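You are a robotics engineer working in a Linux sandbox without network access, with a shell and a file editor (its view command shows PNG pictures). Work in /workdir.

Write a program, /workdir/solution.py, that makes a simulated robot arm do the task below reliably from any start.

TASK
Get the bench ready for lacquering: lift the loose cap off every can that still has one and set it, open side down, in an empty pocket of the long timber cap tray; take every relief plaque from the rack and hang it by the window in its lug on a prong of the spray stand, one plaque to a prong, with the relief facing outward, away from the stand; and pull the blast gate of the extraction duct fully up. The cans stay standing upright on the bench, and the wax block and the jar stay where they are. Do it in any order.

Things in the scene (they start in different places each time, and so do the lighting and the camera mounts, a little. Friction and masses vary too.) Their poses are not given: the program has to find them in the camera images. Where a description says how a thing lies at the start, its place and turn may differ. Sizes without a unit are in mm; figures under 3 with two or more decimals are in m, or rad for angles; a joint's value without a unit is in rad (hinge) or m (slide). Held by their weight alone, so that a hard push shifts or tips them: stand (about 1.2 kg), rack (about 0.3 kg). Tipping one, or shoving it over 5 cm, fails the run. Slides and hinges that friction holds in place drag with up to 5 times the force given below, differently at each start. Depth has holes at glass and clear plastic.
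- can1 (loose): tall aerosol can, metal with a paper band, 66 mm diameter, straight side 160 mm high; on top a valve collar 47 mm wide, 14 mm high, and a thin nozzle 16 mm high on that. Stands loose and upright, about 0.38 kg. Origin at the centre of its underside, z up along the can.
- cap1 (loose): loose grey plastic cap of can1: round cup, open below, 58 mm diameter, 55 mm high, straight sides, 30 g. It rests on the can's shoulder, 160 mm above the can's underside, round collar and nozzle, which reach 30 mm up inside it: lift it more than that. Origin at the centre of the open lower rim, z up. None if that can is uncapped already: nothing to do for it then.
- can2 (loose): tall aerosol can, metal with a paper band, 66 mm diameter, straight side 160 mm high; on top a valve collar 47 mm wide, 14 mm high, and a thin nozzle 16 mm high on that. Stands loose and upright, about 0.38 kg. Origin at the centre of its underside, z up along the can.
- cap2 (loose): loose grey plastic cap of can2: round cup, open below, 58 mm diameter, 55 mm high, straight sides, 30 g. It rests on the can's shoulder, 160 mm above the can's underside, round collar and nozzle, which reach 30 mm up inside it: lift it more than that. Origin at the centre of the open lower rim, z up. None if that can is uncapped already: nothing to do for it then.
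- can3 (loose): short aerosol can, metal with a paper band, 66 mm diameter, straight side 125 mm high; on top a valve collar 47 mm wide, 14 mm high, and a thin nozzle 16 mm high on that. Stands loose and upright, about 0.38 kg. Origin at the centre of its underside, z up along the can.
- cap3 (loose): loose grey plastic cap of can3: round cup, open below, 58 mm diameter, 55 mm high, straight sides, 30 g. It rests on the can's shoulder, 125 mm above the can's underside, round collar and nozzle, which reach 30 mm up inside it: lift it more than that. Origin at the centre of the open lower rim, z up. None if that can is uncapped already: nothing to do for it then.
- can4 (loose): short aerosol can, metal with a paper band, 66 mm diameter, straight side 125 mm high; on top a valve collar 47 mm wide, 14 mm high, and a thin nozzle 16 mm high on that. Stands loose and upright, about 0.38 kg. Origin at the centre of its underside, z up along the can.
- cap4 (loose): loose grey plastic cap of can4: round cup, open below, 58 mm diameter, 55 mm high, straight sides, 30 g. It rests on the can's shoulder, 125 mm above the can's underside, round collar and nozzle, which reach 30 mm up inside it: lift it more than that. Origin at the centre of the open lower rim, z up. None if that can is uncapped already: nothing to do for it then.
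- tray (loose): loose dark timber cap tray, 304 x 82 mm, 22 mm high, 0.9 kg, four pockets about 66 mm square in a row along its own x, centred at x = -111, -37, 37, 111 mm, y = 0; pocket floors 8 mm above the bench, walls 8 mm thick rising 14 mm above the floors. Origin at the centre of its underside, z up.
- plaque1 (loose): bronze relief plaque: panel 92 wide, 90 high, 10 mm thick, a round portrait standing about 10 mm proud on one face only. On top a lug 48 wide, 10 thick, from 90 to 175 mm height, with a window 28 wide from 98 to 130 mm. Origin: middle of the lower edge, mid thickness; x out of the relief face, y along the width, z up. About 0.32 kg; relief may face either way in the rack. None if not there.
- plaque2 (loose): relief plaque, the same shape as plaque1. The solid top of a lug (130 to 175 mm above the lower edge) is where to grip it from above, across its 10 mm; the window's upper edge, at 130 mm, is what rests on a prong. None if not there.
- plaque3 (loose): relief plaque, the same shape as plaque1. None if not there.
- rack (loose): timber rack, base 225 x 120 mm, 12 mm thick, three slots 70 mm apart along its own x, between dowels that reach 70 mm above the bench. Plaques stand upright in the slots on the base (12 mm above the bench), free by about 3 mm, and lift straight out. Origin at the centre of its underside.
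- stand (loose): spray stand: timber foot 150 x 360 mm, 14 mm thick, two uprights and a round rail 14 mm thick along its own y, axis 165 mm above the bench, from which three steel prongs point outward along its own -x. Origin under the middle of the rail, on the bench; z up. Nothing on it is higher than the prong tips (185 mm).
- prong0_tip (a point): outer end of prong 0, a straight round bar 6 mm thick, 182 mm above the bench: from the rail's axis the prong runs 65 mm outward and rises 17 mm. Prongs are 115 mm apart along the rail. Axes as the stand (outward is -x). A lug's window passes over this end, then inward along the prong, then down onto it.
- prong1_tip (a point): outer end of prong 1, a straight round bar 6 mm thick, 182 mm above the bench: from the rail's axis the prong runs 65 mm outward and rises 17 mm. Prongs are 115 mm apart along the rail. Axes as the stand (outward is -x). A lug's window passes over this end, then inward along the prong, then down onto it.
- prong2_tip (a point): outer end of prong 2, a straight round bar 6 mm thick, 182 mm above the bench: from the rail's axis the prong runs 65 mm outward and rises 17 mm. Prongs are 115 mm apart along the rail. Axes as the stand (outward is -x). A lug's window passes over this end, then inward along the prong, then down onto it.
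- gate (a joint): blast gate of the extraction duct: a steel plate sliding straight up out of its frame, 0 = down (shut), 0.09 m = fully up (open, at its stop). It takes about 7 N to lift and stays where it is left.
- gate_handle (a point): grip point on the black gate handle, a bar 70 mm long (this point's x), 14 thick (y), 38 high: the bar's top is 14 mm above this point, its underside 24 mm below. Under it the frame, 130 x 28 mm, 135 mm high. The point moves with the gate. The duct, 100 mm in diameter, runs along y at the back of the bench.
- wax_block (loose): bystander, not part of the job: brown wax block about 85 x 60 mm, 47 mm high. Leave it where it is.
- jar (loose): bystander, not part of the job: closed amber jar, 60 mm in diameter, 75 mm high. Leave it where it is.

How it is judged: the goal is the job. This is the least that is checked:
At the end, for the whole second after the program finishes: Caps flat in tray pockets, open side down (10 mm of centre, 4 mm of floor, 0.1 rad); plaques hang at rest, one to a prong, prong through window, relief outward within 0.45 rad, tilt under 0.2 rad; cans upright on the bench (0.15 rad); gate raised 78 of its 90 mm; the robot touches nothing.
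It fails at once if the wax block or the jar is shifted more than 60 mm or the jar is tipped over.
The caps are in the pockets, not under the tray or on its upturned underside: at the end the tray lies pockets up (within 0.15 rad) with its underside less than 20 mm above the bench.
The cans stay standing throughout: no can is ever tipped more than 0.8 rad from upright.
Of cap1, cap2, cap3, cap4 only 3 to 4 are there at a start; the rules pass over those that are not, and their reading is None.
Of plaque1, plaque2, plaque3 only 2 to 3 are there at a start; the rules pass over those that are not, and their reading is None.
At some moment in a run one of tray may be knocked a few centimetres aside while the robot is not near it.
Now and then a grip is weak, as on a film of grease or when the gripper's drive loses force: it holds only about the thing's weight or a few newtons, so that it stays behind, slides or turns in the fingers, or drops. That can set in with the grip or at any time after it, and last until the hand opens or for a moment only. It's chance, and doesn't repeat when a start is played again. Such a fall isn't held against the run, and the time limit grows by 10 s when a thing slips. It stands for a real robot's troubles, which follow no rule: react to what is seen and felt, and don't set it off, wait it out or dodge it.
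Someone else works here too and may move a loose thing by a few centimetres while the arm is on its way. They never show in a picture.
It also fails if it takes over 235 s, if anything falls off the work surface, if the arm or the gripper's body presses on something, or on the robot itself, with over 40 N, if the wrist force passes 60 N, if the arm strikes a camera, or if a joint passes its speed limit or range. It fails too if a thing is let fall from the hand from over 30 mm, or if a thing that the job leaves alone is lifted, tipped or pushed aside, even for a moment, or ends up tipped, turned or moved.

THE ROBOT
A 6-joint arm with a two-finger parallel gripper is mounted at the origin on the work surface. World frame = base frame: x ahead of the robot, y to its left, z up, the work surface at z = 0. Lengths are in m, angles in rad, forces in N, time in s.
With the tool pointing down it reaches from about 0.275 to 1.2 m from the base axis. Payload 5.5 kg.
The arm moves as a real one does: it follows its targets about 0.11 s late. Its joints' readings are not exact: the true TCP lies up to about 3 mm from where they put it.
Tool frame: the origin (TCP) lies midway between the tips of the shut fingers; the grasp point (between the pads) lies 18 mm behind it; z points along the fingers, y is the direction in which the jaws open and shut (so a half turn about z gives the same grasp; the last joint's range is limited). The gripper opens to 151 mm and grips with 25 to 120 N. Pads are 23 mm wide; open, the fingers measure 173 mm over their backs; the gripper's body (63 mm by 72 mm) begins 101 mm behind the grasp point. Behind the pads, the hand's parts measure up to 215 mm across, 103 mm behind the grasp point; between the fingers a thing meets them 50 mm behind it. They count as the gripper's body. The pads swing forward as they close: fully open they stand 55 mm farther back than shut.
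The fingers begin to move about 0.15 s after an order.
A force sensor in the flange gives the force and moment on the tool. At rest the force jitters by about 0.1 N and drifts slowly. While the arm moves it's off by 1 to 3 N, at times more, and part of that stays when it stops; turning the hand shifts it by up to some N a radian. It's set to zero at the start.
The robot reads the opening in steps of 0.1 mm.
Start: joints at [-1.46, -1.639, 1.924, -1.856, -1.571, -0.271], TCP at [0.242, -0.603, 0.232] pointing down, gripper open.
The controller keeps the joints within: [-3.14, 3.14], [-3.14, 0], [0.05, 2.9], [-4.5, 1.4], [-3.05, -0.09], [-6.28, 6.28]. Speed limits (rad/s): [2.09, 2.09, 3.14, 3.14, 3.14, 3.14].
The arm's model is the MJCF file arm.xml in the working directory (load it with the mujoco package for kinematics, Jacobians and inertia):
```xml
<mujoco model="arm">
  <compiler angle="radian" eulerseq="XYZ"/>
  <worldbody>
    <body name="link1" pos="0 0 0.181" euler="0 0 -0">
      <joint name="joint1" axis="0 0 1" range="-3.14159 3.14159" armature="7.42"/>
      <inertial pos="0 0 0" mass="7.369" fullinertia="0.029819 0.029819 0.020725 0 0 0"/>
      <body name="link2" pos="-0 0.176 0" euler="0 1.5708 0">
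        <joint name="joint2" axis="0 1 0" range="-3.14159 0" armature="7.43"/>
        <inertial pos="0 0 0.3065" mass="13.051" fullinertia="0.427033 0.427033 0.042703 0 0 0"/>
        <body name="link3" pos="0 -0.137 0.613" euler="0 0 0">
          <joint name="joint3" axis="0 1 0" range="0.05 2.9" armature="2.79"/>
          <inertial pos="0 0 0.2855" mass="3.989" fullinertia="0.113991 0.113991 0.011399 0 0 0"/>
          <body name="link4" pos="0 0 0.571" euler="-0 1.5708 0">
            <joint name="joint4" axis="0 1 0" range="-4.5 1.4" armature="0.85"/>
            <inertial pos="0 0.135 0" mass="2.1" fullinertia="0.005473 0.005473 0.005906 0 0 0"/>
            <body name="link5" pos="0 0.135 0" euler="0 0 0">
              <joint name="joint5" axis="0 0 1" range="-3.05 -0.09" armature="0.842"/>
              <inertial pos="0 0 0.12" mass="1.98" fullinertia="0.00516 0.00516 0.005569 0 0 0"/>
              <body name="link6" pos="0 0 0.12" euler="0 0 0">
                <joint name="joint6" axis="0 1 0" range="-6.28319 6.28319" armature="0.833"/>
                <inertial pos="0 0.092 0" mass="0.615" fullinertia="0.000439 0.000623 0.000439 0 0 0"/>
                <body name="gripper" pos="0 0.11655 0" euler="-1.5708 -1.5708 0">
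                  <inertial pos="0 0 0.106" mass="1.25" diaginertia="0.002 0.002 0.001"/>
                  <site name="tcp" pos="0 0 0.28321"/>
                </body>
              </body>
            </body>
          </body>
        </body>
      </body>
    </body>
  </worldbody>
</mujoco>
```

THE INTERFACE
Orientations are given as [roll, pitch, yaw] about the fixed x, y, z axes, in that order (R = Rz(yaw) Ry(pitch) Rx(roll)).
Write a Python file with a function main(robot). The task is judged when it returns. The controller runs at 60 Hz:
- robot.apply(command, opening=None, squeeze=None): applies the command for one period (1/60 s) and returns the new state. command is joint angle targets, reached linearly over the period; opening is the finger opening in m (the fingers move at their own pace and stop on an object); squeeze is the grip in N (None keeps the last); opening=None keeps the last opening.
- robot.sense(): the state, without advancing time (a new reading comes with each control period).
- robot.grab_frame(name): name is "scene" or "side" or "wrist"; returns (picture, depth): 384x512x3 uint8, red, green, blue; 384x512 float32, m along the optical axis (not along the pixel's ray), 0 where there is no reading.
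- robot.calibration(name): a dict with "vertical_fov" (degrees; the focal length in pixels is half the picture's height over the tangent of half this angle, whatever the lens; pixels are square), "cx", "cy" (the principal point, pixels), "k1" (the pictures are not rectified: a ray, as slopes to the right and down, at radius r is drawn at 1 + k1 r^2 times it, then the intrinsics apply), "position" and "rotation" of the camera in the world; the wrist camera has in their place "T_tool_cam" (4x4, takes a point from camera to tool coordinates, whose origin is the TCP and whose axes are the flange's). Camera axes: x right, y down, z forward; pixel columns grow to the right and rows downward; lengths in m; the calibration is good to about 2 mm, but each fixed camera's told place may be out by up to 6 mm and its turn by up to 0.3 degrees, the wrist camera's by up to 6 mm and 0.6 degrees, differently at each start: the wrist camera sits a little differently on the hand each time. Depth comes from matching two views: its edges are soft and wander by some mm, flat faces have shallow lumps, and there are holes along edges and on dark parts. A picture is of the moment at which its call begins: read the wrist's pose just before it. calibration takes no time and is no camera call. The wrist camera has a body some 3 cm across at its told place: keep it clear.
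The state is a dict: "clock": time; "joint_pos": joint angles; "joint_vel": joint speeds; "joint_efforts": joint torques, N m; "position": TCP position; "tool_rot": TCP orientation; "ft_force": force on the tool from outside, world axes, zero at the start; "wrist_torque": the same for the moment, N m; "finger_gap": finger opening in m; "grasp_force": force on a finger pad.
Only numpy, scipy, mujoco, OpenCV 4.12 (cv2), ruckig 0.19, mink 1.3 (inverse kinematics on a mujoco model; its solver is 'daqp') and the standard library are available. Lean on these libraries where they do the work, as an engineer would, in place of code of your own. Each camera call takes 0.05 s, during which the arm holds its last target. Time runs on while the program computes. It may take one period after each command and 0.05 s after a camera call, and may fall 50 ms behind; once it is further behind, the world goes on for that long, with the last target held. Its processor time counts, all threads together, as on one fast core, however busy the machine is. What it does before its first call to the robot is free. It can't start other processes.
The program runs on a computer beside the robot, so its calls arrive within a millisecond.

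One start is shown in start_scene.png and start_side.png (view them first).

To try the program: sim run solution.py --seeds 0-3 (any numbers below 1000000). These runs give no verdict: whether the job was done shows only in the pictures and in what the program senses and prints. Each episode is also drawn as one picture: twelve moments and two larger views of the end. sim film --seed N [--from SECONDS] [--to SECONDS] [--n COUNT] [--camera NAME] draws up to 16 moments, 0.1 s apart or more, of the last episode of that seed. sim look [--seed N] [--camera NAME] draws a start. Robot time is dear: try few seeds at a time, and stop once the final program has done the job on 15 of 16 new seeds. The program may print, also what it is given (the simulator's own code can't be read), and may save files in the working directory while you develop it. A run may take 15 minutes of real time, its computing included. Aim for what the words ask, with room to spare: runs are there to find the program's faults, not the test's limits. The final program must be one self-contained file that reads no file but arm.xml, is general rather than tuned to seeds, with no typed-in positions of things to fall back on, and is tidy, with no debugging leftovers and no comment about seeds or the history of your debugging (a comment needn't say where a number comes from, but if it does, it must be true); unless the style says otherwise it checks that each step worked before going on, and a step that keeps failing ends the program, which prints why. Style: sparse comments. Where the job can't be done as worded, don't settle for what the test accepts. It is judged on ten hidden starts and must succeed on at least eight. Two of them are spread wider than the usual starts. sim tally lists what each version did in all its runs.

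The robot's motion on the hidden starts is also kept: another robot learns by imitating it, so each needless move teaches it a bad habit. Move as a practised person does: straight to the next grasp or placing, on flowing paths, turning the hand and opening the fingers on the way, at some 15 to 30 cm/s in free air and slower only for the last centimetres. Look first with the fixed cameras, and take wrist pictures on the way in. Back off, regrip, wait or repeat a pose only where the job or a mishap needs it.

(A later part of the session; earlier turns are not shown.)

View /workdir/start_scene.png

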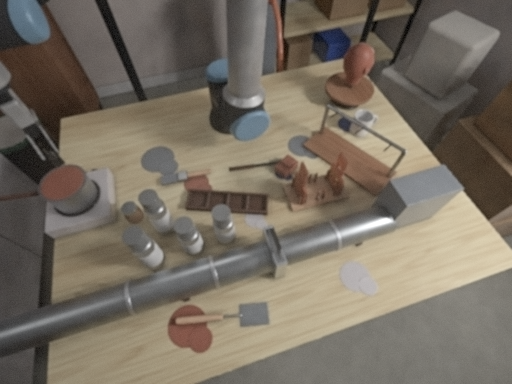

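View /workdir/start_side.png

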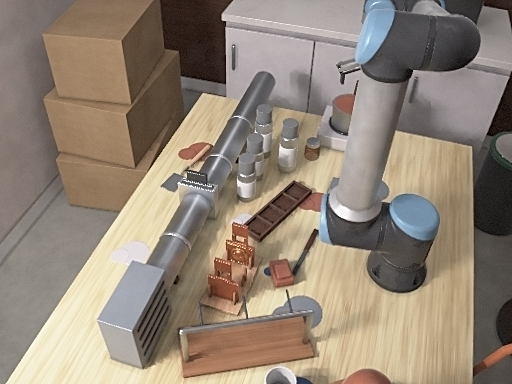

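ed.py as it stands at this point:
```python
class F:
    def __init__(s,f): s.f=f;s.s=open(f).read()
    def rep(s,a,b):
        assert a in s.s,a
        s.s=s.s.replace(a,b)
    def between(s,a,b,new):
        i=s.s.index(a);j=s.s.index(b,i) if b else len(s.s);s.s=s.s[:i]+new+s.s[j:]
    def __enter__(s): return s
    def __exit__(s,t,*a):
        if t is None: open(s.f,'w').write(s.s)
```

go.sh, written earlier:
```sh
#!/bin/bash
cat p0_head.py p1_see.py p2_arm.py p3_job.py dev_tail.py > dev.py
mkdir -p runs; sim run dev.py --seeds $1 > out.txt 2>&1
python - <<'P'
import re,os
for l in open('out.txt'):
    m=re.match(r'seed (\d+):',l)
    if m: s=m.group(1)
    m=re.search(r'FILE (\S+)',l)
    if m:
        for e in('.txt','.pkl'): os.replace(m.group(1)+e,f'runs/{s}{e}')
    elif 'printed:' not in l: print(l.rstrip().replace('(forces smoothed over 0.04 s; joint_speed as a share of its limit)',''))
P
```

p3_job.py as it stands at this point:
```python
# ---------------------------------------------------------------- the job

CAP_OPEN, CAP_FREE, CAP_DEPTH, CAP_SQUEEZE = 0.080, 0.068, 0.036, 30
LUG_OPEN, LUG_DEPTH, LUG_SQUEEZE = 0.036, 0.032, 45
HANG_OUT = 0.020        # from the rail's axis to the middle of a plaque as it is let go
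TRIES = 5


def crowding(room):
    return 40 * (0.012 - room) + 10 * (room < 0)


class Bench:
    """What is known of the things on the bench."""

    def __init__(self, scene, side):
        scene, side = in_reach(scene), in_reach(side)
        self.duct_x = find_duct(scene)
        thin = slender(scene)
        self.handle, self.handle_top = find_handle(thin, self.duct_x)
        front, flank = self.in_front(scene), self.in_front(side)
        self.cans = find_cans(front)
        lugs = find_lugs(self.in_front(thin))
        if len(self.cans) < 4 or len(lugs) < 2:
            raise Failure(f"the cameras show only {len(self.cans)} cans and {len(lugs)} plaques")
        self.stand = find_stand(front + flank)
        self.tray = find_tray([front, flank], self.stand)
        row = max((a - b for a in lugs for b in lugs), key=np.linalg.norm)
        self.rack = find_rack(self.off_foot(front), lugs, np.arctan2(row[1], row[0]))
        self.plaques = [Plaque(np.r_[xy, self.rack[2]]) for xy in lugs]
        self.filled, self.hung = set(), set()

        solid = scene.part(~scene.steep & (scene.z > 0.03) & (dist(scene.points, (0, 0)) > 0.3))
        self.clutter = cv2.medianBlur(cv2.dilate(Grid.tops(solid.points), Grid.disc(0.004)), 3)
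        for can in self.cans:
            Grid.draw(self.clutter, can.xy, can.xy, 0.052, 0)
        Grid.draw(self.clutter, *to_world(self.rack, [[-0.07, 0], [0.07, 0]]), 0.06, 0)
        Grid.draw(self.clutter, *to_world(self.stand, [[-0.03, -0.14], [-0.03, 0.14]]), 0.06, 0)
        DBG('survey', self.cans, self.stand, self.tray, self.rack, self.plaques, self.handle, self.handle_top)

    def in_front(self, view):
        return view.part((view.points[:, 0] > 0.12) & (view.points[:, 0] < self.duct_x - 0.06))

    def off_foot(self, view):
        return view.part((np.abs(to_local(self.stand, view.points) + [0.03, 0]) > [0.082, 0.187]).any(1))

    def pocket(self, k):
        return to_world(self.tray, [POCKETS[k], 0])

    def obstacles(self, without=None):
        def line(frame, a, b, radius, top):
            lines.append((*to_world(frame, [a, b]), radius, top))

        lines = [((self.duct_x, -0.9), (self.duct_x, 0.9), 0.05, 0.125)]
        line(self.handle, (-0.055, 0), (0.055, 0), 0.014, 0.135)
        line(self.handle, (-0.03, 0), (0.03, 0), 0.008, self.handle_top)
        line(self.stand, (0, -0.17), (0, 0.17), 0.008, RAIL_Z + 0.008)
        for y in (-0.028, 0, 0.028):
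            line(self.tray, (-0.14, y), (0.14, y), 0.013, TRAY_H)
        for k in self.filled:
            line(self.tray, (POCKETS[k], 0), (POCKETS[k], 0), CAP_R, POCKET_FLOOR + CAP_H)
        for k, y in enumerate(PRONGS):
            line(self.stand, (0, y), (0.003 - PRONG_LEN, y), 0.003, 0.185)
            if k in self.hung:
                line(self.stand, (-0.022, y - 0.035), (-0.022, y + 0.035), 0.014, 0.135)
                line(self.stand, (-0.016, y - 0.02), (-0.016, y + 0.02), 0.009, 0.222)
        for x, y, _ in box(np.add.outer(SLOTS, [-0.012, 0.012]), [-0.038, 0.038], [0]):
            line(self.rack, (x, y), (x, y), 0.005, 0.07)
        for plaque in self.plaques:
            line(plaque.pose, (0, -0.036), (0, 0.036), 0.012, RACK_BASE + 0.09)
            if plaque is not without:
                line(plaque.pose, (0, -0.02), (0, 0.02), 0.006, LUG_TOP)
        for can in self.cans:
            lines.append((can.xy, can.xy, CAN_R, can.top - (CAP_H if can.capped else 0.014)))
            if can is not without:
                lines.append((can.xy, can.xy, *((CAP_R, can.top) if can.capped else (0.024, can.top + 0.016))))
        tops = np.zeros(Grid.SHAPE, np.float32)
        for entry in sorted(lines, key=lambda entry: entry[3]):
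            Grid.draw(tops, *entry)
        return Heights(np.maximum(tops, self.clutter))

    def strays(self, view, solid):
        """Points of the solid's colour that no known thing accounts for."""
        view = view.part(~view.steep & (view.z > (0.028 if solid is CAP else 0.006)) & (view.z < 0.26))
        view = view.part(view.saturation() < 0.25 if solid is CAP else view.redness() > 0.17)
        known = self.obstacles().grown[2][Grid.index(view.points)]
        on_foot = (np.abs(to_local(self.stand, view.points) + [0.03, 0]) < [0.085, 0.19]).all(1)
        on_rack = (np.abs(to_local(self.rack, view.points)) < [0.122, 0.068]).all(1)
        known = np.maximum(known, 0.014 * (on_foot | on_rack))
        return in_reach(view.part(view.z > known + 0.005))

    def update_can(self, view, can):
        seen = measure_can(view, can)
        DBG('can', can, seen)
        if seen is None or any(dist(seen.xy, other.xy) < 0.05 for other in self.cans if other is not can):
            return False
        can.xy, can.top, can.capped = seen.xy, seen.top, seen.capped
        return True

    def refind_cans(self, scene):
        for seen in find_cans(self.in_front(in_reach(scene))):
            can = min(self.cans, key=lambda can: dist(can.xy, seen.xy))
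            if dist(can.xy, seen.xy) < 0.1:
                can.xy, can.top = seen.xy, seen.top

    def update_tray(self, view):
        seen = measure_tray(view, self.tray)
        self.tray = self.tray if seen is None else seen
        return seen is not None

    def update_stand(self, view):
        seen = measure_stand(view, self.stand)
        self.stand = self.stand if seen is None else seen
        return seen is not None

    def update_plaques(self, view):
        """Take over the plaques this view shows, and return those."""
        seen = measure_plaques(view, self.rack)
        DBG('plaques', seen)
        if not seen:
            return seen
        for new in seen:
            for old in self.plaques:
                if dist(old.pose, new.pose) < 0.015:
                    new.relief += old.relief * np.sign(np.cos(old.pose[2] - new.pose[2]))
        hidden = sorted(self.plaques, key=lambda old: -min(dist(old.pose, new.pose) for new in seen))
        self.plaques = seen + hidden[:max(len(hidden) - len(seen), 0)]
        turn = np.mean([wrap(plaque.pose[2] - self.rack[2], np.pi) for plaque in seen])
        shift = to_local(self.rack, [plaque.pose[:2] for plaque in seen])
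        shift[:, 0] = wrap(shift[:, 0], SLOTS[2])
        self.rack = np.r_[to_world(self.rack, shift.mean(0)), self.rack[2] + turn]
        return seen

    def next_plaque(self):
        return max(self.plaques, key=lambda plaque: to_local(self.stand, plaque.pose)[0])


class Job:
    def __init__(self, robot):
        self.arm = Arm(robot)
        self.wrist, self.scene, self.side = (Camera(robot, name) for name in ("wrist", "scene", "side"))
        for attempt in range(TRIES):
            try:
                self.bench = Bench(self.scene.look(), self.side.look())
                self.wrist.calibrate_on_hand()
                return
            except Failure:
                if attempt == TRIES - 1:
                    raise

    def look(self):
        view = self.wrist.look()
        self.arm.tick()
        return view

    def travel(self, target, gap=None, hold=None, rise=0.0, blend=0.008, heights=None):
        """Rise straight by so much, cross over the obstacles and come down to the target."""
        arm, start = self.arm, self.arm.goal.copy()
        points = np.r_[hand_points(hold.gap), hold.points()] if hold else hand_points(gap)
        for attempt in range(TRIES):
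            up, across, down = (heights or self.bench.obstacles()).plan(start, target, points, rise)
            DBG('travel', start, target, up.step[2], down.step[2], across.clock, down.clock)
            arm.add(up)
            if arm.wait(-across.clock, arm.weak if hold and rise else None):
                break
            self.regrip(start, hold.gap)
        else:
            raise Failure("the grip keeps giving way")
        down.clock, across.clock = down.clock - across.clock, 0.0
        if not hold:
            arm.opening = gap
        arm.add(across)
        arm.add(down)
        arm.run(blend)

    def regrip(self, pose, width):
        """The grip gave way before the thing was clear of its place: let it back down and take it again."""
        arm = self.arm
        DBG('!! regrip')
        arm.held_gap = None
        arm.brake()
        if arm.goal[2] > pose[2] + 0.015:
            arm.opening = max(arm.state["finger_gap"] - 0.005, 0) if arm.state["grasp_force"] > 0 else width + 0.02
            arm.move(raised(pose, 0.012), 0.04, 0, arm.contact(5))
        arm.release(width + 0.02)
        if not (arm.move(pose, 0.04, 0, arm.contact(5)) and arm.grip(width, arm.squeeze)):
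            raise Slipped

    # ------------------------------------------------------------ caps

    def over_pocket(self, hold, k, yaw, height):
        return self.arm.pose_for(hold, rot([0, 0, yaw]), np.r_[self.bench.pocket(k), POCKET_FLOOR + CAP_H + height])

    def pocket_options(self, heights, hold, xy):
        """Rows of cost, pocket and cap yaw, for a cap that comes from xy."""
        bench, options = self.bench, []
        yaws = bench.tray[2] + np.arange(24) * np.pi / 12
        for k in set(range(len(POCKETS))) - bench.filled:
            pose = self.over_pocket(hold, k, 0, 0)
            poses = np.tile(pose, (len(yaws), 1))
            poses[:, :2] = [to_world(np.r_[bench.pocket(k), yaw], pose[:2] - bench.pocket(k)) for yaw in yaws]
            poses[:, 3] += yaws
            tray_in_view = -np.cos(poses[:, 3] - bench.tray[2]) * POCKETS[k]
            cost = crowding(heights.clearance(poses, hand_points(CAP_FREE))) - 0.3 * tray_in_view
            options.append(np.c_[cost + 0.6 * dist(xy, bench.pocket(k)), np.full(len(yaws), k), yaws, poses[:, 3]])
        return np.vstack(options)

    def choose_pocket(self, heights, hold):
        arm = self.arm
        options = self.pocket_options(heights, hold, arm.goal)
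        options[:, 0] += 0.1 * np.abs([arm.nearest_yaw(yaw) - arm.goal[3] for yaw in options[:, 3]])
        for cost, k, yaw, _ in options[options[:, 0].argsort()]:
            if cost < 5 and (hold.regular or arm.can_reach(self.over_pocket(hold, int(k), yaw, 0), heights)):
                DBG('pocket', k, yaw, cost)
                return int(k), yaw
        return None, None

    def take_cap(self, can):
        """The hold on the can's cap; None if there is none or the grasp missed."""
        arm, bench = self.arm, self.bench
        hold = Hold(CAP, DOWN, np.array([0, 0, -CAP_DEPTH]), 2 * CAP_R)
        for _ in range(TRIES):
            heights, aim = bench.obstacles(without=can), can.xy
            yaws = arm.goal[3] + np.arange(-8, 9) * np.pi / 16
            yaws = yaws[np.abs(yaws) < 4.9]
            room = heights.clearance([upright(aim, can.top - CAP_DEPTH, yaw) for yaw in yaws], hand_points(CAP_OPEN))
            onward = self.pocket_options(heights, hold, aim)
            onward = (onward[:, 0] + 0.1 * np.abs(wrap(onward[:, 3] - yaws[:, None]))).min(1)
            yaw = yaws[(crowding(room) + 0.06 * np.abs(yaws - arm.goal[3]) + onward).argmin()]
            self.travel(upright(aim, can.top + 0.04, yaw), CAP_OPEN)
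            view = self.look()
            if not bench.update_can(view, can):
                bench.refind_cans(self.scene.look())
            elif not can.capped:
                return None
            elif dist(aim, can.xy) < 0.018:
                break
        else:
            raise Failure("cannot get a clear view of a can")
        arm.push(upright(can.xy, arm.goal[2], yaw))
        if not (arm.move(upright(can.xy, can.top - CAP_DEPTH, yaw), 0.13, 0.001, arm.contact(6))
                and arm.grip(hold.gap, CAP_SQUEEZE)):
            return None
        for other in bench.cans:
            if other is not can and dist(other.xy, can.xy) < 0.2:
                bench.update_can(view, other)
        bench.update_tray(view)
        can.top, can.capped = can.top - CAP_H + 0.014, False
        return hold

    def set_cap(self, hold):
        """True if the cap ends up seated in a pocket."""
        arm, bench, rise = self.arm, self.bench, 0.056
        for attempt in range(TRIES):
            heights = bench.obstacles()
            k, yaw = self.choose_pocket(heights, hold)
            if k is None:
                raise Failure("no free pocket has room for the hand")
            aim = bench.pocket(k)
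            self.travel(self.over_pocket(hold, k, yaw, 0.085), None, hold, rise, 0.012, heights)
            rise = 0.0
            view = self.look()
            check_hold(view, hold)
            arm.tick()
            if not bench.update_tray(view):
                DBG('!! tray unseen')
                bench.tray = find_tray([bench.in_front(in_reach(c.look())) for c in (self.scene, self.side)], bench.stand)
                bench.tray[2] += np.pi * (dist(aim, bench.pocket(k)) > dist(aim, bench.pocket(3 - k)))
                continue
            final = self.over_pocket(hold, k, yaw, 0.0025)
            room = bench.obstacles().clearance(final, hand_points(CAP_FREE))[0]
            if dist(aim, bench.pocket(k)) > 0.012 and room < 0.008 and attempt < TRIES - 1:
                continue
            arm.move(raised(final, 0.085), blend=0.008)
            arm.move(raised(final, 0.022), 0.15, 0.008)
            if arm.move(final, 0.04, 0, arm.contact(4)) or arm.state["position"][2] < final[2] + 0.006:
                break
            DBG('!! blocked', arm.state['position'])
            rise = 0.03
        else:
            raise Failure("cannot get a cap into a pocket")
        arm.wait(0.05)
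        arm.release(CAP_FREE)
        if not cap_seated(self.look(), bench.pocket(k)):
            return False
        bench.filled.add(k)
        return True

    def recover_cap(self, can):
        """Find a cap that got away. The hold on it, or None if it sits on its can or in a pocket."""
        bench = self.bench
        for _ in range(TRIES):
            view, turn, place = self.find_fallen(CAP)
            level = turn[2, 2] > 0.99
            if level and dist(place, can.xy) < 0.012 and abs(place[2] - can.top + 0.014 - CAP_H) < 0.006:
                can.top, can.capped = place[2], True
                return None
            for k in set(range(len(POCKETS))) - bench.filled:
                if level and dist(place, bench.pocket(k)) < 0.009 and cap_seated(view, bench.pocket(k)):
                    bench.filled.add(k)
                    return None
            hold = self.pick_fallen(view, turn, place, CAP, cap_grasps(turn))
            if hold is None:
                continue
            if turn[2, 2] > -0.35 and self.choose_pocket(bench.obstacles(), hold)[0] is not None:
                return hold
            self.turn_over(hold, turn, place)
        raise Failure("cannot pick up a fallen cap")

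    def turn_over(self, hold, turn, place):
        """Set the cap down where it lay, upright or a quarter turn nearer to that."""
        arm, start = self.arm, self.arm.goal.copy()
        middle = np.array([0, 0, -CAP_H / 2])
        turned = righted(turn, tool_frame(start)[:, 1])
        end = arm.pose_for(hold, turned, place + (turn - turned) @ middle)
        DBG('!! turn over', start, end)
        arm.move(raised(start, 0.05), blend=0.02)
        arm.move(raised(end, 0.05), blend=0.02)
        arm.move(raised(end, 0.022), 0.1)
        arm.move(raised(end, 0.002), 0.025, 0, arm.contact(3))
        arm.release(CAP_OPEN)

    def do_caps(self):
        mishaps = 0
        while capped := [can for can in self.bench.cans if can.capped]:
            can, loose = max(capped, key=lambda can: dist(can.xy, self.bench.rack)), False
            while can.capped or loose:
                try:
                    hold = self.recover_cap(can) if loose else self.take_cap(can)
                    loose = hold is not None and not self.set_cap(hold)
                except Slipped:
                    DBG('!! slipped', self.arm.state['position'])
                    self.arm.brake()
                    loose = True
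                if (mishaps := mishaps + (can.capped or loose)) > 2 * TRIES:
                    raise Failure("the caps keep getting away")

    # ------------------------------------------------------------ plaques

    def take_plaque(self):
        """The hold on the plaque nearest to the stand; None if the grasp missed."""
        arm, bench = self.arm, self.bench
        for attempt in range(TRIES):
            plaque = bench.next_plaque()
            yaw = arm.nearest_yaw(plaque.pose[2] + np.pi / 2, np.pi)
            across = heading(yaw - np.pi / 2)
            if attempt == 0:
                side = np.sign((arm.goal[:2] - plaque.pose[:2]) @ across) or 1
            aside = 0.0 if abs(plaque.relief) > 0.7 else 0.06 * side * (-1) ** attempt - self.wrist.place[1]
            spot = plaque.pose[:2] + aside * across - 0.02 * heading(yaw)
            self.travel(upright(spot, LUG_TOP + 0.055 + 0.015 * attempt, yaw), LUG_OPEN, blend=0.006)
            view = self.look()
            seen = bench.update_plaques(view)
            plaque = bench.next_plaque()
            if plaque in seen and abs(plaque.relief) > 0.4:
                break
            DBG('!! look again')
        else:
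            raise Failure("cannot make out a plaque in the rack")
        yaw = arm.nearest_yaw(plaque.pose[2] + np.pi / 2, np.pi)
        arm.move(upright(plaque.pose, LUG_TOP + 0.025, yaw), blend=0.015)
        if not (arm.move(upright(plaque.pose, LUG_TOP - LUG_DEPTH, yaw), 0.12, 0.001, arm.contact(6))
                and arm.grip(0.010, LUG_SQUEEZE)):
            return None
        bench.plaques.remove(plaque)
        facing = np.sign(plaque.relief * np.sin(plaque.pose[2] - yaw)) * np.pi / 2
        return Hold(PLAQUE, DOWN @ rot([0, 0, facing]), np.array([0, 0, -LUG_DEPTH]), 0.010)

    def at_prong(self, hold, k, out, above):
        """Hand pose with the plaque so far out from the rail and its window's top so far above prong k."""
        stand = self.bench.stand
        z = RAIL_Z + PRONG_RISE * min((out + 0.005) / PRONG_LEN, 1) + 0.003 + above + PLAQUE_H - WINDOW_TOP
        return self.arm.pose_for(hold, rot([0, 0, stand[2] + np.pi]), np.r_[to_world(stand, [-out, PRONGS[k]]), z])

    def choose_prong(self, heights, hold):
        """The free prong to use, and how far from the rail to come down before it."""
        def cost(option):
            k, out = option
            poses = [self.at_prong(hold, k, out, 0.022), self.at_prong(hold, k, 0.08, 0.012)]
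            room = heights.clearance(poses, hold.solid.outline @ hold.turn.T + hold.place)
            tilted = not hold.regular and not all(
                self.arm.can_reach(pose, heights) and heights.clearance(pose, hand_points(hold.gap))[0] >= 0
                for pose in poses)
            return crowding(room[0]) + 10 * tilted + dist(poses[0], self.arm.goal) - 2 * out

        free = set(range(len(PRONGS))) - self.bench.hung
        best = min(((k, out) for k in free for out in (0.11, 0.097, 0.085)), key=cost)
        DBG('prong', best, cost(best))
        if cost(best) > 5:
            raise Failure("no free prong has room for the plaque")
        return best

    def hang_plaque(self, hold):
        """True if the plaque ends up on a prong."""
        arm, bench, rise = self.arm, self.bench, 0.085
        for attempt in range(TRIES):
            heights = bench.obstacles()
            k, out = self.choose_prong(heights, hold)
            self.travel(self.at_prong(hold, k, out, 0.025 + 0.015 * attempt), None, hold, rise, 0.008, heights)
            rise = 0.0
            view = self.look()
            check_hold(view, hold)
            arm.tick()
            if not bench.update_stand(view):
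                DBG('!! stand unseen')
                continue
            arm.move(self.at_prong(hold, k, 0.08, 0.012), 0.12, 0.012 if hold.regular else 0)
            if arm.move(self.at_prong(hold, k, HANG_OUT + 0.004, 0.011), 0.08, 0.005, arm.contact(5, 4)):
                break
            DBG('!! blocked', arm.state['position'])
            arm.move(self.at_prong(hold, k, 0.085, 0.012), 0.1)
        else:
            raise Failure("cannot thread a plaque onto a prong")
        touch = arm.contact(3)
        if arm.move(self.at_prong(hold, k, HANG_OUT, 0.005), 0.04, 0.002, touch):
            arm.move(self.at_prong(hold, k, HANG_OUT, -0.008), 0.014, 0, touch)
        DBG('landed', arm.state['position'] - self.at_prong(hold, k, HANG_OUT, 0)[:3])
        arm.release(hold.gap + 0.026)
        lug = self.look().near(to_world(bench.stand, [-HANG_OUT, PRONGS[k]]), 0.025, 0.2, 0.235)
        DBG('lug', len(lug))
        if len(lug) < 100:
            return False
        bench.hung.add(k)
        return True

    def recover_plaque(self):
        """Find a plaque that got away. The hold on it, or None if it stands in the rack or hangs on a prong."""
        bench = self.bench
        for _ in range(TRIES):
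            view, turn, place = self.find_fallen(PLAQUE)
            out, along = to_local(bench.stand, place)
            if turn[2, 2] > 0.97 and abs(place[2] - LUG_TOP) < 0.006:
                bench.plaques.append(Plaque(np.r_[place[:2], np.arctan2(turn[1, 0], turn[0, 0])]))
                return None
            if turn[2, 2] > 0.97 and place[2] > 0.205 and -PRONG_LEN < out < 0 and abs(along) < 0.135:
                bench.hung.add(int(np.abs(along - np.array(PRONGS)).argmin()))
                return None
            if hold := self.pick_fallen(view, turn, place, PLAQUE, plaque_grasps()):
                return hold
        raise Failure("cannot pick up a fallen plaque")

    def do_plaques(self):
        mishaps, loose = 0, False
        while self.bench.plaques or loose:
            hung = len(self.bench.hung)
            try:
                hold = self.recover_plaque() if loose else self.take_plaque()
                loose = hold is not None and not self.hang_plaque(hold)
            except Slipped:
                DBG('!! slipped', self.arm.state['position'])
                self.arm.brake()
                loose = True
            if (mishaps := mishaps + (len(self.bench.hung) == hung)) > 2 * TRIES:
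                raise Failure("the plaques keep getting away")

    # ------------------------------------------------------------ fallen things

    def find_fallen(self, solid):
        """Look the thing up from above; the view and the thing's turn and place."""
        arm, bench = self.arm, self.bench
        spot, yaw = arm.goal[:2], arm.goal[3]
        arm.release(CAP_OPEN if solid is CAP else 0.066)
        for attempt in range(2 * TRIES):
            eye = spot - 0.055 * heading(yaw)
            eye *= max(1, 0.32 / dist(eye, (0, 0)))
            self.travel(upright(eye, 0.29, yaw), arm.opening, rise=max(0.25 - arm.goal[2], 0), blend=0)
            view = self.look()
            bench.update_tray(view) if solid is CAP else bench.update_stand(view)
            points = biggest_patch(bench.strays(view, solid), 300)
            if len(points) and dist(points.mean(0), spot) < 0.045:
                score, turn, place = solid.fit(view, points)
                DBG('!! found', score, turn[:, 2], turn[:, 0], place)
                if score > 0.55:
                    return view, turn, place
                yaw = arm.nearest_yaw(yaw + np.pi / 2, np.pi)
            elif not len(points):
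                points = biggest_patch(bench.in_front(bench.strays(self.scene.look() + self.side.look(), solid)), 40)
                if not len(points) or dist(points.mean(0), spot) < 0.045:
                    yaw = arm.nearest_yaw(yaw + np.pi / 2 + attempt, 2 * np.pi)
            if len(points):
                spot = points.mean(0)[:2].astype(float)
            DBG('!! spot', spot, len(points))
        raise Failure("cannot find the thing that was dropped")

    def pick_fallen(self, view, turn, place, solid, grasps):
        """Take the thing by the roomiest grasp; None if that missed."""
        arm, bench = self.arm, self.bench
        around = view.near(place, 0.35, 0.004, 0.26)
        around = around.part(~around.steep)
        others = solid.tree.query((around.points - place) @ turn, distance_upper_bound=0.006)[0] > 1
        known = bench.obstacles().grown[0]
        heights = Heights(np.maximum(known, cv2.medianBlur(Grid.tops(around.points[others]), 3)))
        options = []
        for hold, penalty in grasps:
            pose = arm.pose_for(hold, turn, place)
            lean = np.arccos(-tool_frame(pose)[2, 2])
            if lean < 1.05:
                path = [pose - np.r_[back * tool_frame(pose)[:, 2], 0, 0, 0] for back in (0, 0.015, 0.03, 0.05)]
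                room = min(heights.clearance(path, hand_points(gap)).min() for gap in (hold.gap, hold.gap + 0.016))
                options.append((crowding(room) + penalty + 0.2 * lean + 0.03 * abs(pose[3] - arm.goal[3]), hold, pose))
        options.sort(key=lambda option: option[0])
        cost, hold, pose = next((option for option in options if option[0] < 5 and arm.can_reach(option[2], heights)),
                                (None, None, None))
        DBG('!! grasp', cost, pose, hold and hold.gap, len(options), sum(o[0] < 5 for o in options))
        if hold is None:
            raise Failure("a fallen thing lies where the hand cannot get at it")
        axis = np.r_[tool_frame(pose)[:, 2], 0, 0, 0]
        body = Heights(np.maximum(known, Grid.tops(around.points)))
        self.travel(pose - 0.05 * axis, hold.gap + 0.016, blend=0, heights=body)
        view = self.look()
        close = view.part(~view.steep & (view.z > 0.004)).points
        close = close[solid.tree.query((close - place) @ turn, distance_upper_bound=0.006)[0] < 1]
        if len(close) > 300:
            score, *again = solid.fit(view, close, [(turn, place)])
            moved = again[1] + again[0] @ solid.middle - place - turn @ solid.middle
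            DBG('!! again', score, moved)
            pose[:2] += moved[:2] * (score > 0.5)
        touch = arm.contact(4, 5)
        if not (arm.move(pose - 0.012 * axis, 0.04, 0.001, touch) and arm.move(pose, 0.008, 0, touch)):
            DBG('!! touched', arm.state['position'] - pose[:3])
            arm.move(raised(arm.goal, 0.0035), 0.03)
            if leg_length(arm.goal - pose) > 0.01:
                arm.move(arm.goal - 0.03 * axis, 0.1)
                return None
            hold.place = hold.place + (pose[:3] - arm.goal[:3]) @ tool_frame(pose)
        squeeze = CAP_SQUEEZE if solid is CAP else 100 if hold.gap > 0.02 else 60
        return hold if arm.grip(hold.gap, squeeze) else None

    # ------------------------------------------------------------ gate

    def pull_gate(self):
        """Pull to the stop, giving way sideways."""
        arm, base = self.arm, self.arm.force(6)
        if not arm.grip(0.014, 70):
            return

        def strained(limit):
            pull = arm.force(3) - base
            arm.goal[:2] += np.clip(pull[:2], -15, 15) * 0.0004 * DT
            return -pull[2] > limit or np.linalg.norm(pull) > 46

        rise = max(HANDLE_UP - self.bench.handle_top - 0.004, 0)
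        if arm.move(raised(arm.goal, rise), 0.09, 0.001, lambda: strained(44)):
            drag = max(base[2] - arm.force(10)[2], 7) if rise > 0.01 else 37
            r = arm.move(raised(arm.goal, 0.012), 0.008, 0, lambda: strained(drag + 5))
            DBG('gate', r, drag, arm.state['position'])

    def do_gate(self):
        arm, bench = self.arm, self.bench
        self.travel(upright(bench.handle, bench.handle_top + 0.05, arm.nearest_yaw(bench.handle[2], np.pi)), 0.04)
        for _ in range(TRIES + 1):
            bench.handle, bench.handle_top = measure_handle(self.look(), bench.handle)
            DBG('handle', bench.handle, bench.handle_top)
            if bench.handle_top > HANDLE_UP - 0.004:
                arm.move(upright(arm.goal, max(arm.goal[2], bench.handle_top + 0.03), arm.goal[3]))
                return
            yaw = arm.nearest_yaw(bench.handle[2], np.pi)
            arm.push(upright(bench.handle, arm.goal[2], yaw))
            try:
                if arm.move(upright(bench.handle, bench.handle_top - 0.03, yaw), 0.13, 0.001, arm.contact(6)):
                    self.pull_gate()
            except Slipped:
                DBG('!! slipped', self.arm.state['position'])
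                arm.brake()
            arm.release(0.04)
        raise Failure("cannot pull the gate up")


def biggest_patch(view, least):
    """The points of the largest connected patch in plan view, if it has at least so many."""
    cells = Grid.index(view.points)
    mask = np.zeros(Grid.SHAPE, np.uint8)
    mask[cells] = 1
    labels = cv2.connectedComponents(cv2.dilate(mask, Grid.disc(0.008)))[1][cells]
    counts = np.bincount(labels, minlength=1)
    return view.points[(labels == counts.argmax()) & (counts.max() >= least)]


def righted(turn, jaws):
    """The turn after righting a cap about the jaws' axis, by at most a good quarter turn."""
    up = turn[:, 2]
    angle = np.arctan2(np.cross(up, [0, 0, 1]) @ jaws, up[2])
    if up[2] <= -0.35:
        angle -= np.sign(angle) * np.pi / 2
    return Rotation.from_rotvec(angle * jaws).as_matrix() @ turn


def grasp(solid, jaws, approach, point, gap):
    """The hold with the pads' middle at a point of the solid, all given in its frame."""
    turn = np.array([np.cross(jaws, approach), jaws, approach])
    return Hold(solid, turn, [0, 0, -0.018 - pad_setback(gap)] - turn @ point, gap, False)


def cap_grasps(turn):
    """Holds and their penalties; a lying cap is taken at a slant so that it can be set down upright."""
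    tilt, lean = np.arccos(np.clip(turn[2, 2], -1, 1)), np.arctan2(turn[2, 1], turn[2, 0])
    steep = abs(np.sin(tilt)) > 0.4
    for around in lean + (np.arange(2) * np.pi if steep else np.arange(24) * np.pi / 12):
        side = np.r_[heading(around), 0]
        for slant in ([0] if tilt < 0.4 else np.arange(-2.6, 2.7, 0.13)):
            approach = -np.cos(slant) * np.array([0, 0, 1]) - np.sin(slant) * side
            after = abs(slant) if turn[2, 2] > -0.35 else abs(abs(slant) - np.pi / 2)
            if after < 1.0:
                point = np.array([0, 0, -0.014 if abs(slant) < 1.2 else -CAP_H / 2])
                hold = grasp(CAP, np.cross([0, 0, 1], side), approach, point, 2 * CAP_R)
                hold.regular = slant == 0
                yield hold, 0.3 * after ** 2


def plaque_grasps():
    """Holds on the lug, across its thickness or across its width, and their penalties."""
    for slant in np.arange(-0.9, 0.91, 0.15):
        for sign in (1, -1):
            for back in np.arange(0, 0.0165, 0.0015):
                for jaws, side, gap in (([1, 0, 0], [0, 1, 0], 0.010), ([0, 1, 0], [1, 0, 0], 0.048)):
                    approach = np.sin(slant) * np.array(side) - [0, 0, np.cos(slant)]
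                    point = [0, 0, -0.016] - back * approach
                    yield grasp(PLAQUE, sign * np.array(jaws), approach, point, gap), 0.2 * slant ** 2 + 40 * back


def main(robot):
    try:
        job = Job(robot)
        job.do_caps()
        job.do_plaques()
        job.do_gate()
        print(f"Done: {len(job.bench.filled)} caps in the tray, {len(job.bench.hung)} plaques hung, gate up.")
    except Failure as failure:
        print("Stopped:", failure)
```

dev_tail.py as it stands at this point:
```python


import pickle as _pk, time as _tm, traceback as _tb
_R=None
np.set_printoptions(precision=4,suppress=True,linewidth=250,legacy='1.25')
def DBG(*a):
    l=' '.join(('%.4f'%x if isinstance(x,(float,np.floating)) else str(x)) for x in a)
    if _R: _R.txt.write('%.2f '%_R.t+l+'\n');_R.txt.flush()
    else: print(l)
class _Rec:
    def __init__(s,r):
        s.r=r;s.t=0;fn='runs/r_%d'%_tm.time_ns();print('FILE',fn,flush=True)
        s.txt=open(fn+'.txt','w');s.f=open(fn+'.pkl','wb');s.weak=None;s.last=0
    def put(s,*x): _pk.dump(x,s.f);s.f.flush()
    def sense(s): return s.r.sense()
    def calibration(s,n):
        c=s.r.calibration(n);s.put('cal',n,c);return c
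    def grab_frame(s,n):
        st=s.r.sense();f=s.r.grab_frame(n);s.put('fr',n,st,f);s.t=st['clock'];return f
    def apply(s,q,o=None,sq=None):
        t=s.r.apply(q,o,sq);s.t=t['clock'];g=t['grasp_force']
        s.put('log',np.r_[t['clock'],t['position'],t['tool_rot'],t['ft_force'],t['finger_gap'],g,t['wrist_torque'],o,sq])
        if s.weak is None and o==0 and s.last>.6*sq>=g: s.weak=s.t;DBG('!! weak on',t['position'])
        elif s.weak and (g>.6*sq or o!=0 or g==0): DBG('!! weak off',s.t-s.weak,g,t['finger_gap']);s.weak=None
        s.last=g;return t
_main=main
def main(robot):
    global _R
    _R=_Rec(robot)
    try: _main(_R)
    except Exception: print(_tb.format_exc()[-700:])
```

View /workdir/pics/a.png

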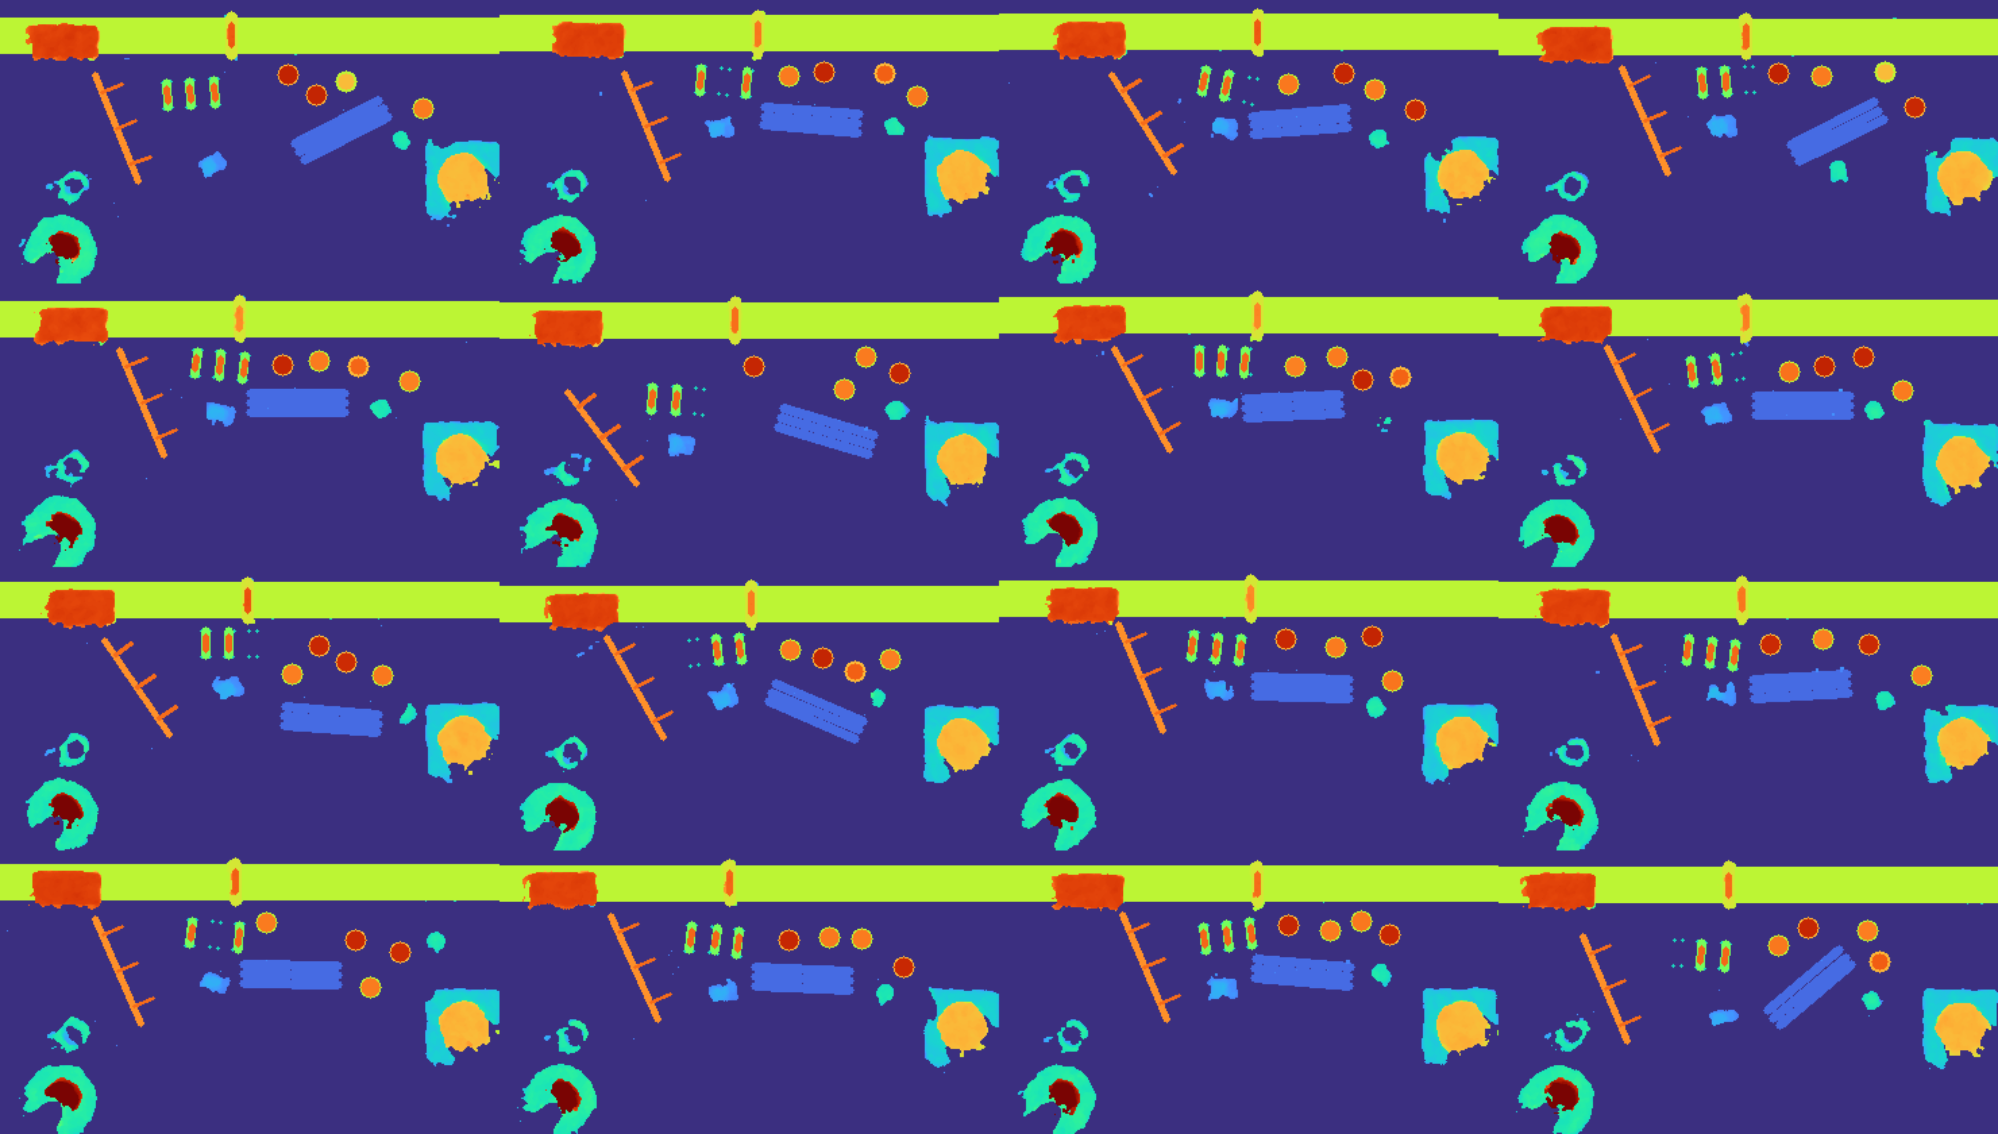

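```bash
cd /workdir; python - <<'E'
from ed import F
with F('p3_job.py') as f:
    f.rep('def obstacles(self, without=None):','def obstacles(self, without=None, seen=0):')
    f.rep('return Heights(np.maximum(tops, self.clutter))','return Heights(np.maximum(np.maximum(tops, self.clutter), seen))')
    f.rep('''        arm, bench, rise = self.arm, self.bench, 0.056
        for attempt in range(TRIES):
            heights = bench.obstacles()
''','''        arm, bench, rise = self.arm, self.bench, 0.056
        heights = bench.obstacles()
        for attempt in range(TRIES):
''')
    f.rep('''            room = bench.obstacles().clearance(final, hand_points(CAP_FREE))[0]
            if dist(aim, bench.pocket(k)) > 0.012 and room < 0.008 and attempt < TRIES - 1:
                continue
            arm.move(raised(final, 0.085), blend=0.008)
''','''            arm.push(raised(final, 0.085))
            arm.tick()
            beside = view.near(final, 0.13, 0.03, 0.23)
            beside = beside.points[~beside.steep & (dist(beside.points, view.hand[0] + view.hand[1] @ hold.place) > 0.04)]
            heights = bench.obstacles(seen=cv2.medianBlur(Grid.tops(beside), 3))
            room = heights.clearance(final, hand_points(CAP_FREE))[0]
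            DBG('room' if room > .006 else '!! room', room)
            if room < (0.006 if attempt == 0 else 0):
                continue
            arm.run(0.015)
''')
    f.rep('''        known = bench.obstacles().grown[0]
        heights = Heights(np.maximum(known, cv2.medianBlur(Grid.tops(around.points[others]), 3)))''','''        heights = bench.obstacles(seen=cv2.medianBlur(Grid.tops(around.points[others]), 3))''')
    f.rep('body = Heights(np.maximum(known, Grid.tops(around.points)))','body = bench.obstacles(seen=Grid.tops(around.points))')
with F('dev_tail.py') as f:
    f.rep("s.last=0\n","s.last=0;s.n={};s.drop=None;s.t0=None;s.rng=np.random.default_rng(int(abs(r.calibration('scene')['position'][0])*1e7)+SALT)\n        s.plan={k:(s.rng.integers(1,3),s.rng.uniform(*v)) for k,v in INJECT.items()}\n")
    f.rep("        t=s.r.apply(q,o,sq);","""        oo=o
        if s.drop and s.t>s.drop:
            if o!=0 or s.t>s.drop+.3: s.drop=None
            else: oo=.075 if sq==30 else .03
        t=s.r.apply(q,oo,sq)
        if o==0 and s.last<=1<t['grasp_force'] and not s.drop:
            s.n[sq]=s.n.get(sq,0)+1
            if sq in s.plan and s.plan[sq][0]==s.n[sq]: s.drop=s.t+s.plan[sq][1];DBG('!! INJECT at',s.drop)
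        """)
    f.rep("_R=None\n","_R=None\nINJECT={};SALT=0\n")
with F('go.sh') as f: f.rep('> dev.py\n','> dev.py\necho "$2" >> dev.py\n')
E
time ./go.sh 4,5,6,8
```

```text
seed 4: ran (53.87 s, 1.25 s of it while the program computed)
  peaks : {'wrist_N': 22.97, 'joint_speed': 0.58}
    4.28 !! weak on [ 0.5277 -0.4547  0.1788]
    4.28 !! regrip
    4.43 !! weak off 0.1500 2.0448 0.0578
    Done: 4 caps in the tray, 2 plaques hung, gate up.
seed 5: ran (47.68 s, 2.05 s of it while the program computed)
  peaks : {'wrist_N': 27.06, 'joint_speed': 0.56}; upsets: ['tray knocked at 19.1 s']
    5.42 !! weak on [ 0.4708 -0.4785  0.2337]
    6.38 !! weak off 0.9666 34.1953 0.0566
    17.37 !! weak on [ 0.576  -0.0923  0.179 ]
    17.37 !! regrip
    17.52 !! weak off 0.1500 2.1659 0.0578
    Done: 3 caps in the tray, 2 plaques hung, gate up.
seed 6: ran (54.2 s, 1.8 s of it while the program computed)
  peaks : {'wrist_N': 26.89, 'joint_speed': 0.57}; upsets: ['tray knocked at 7.2 s']
    4.67 !! weak on [ 0.5028 -0.3472  0.1785]
    4.67 !! regrip
    4.82 !! weak off 0.1500 2.0265 0.0578
    14.07 !! room 0.0040
    Done: 3 caps in the tray, 3 plaques hung, gate up.
seed 8: ran (52.94 s, 1.89 s of it while the program computed)
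  peaks : {'wrist_N': 26.64, 'joint_speed': 0.58}; upsets: ['tray was moved 16 mm at 5.9 s', 'tray knocked at 22.9 s']
    19.08 !! room 0.0040
    Done: 4 caps in the tray, 2 plaques hung, gate up.
seed 4 drawn, picture: /workdir/pics/film_34_4.png
seed 5 drawn, picture: /workdir/pics/film_34_5.png
seed 6 drawn, picture: /workdir/pics/film_34_6.png
seed 8 drawn, picture: /workdir/pics/film_34_8.png
4 run

real	3m10.528s
user	0m0.091s
sys	0m0.096s
```

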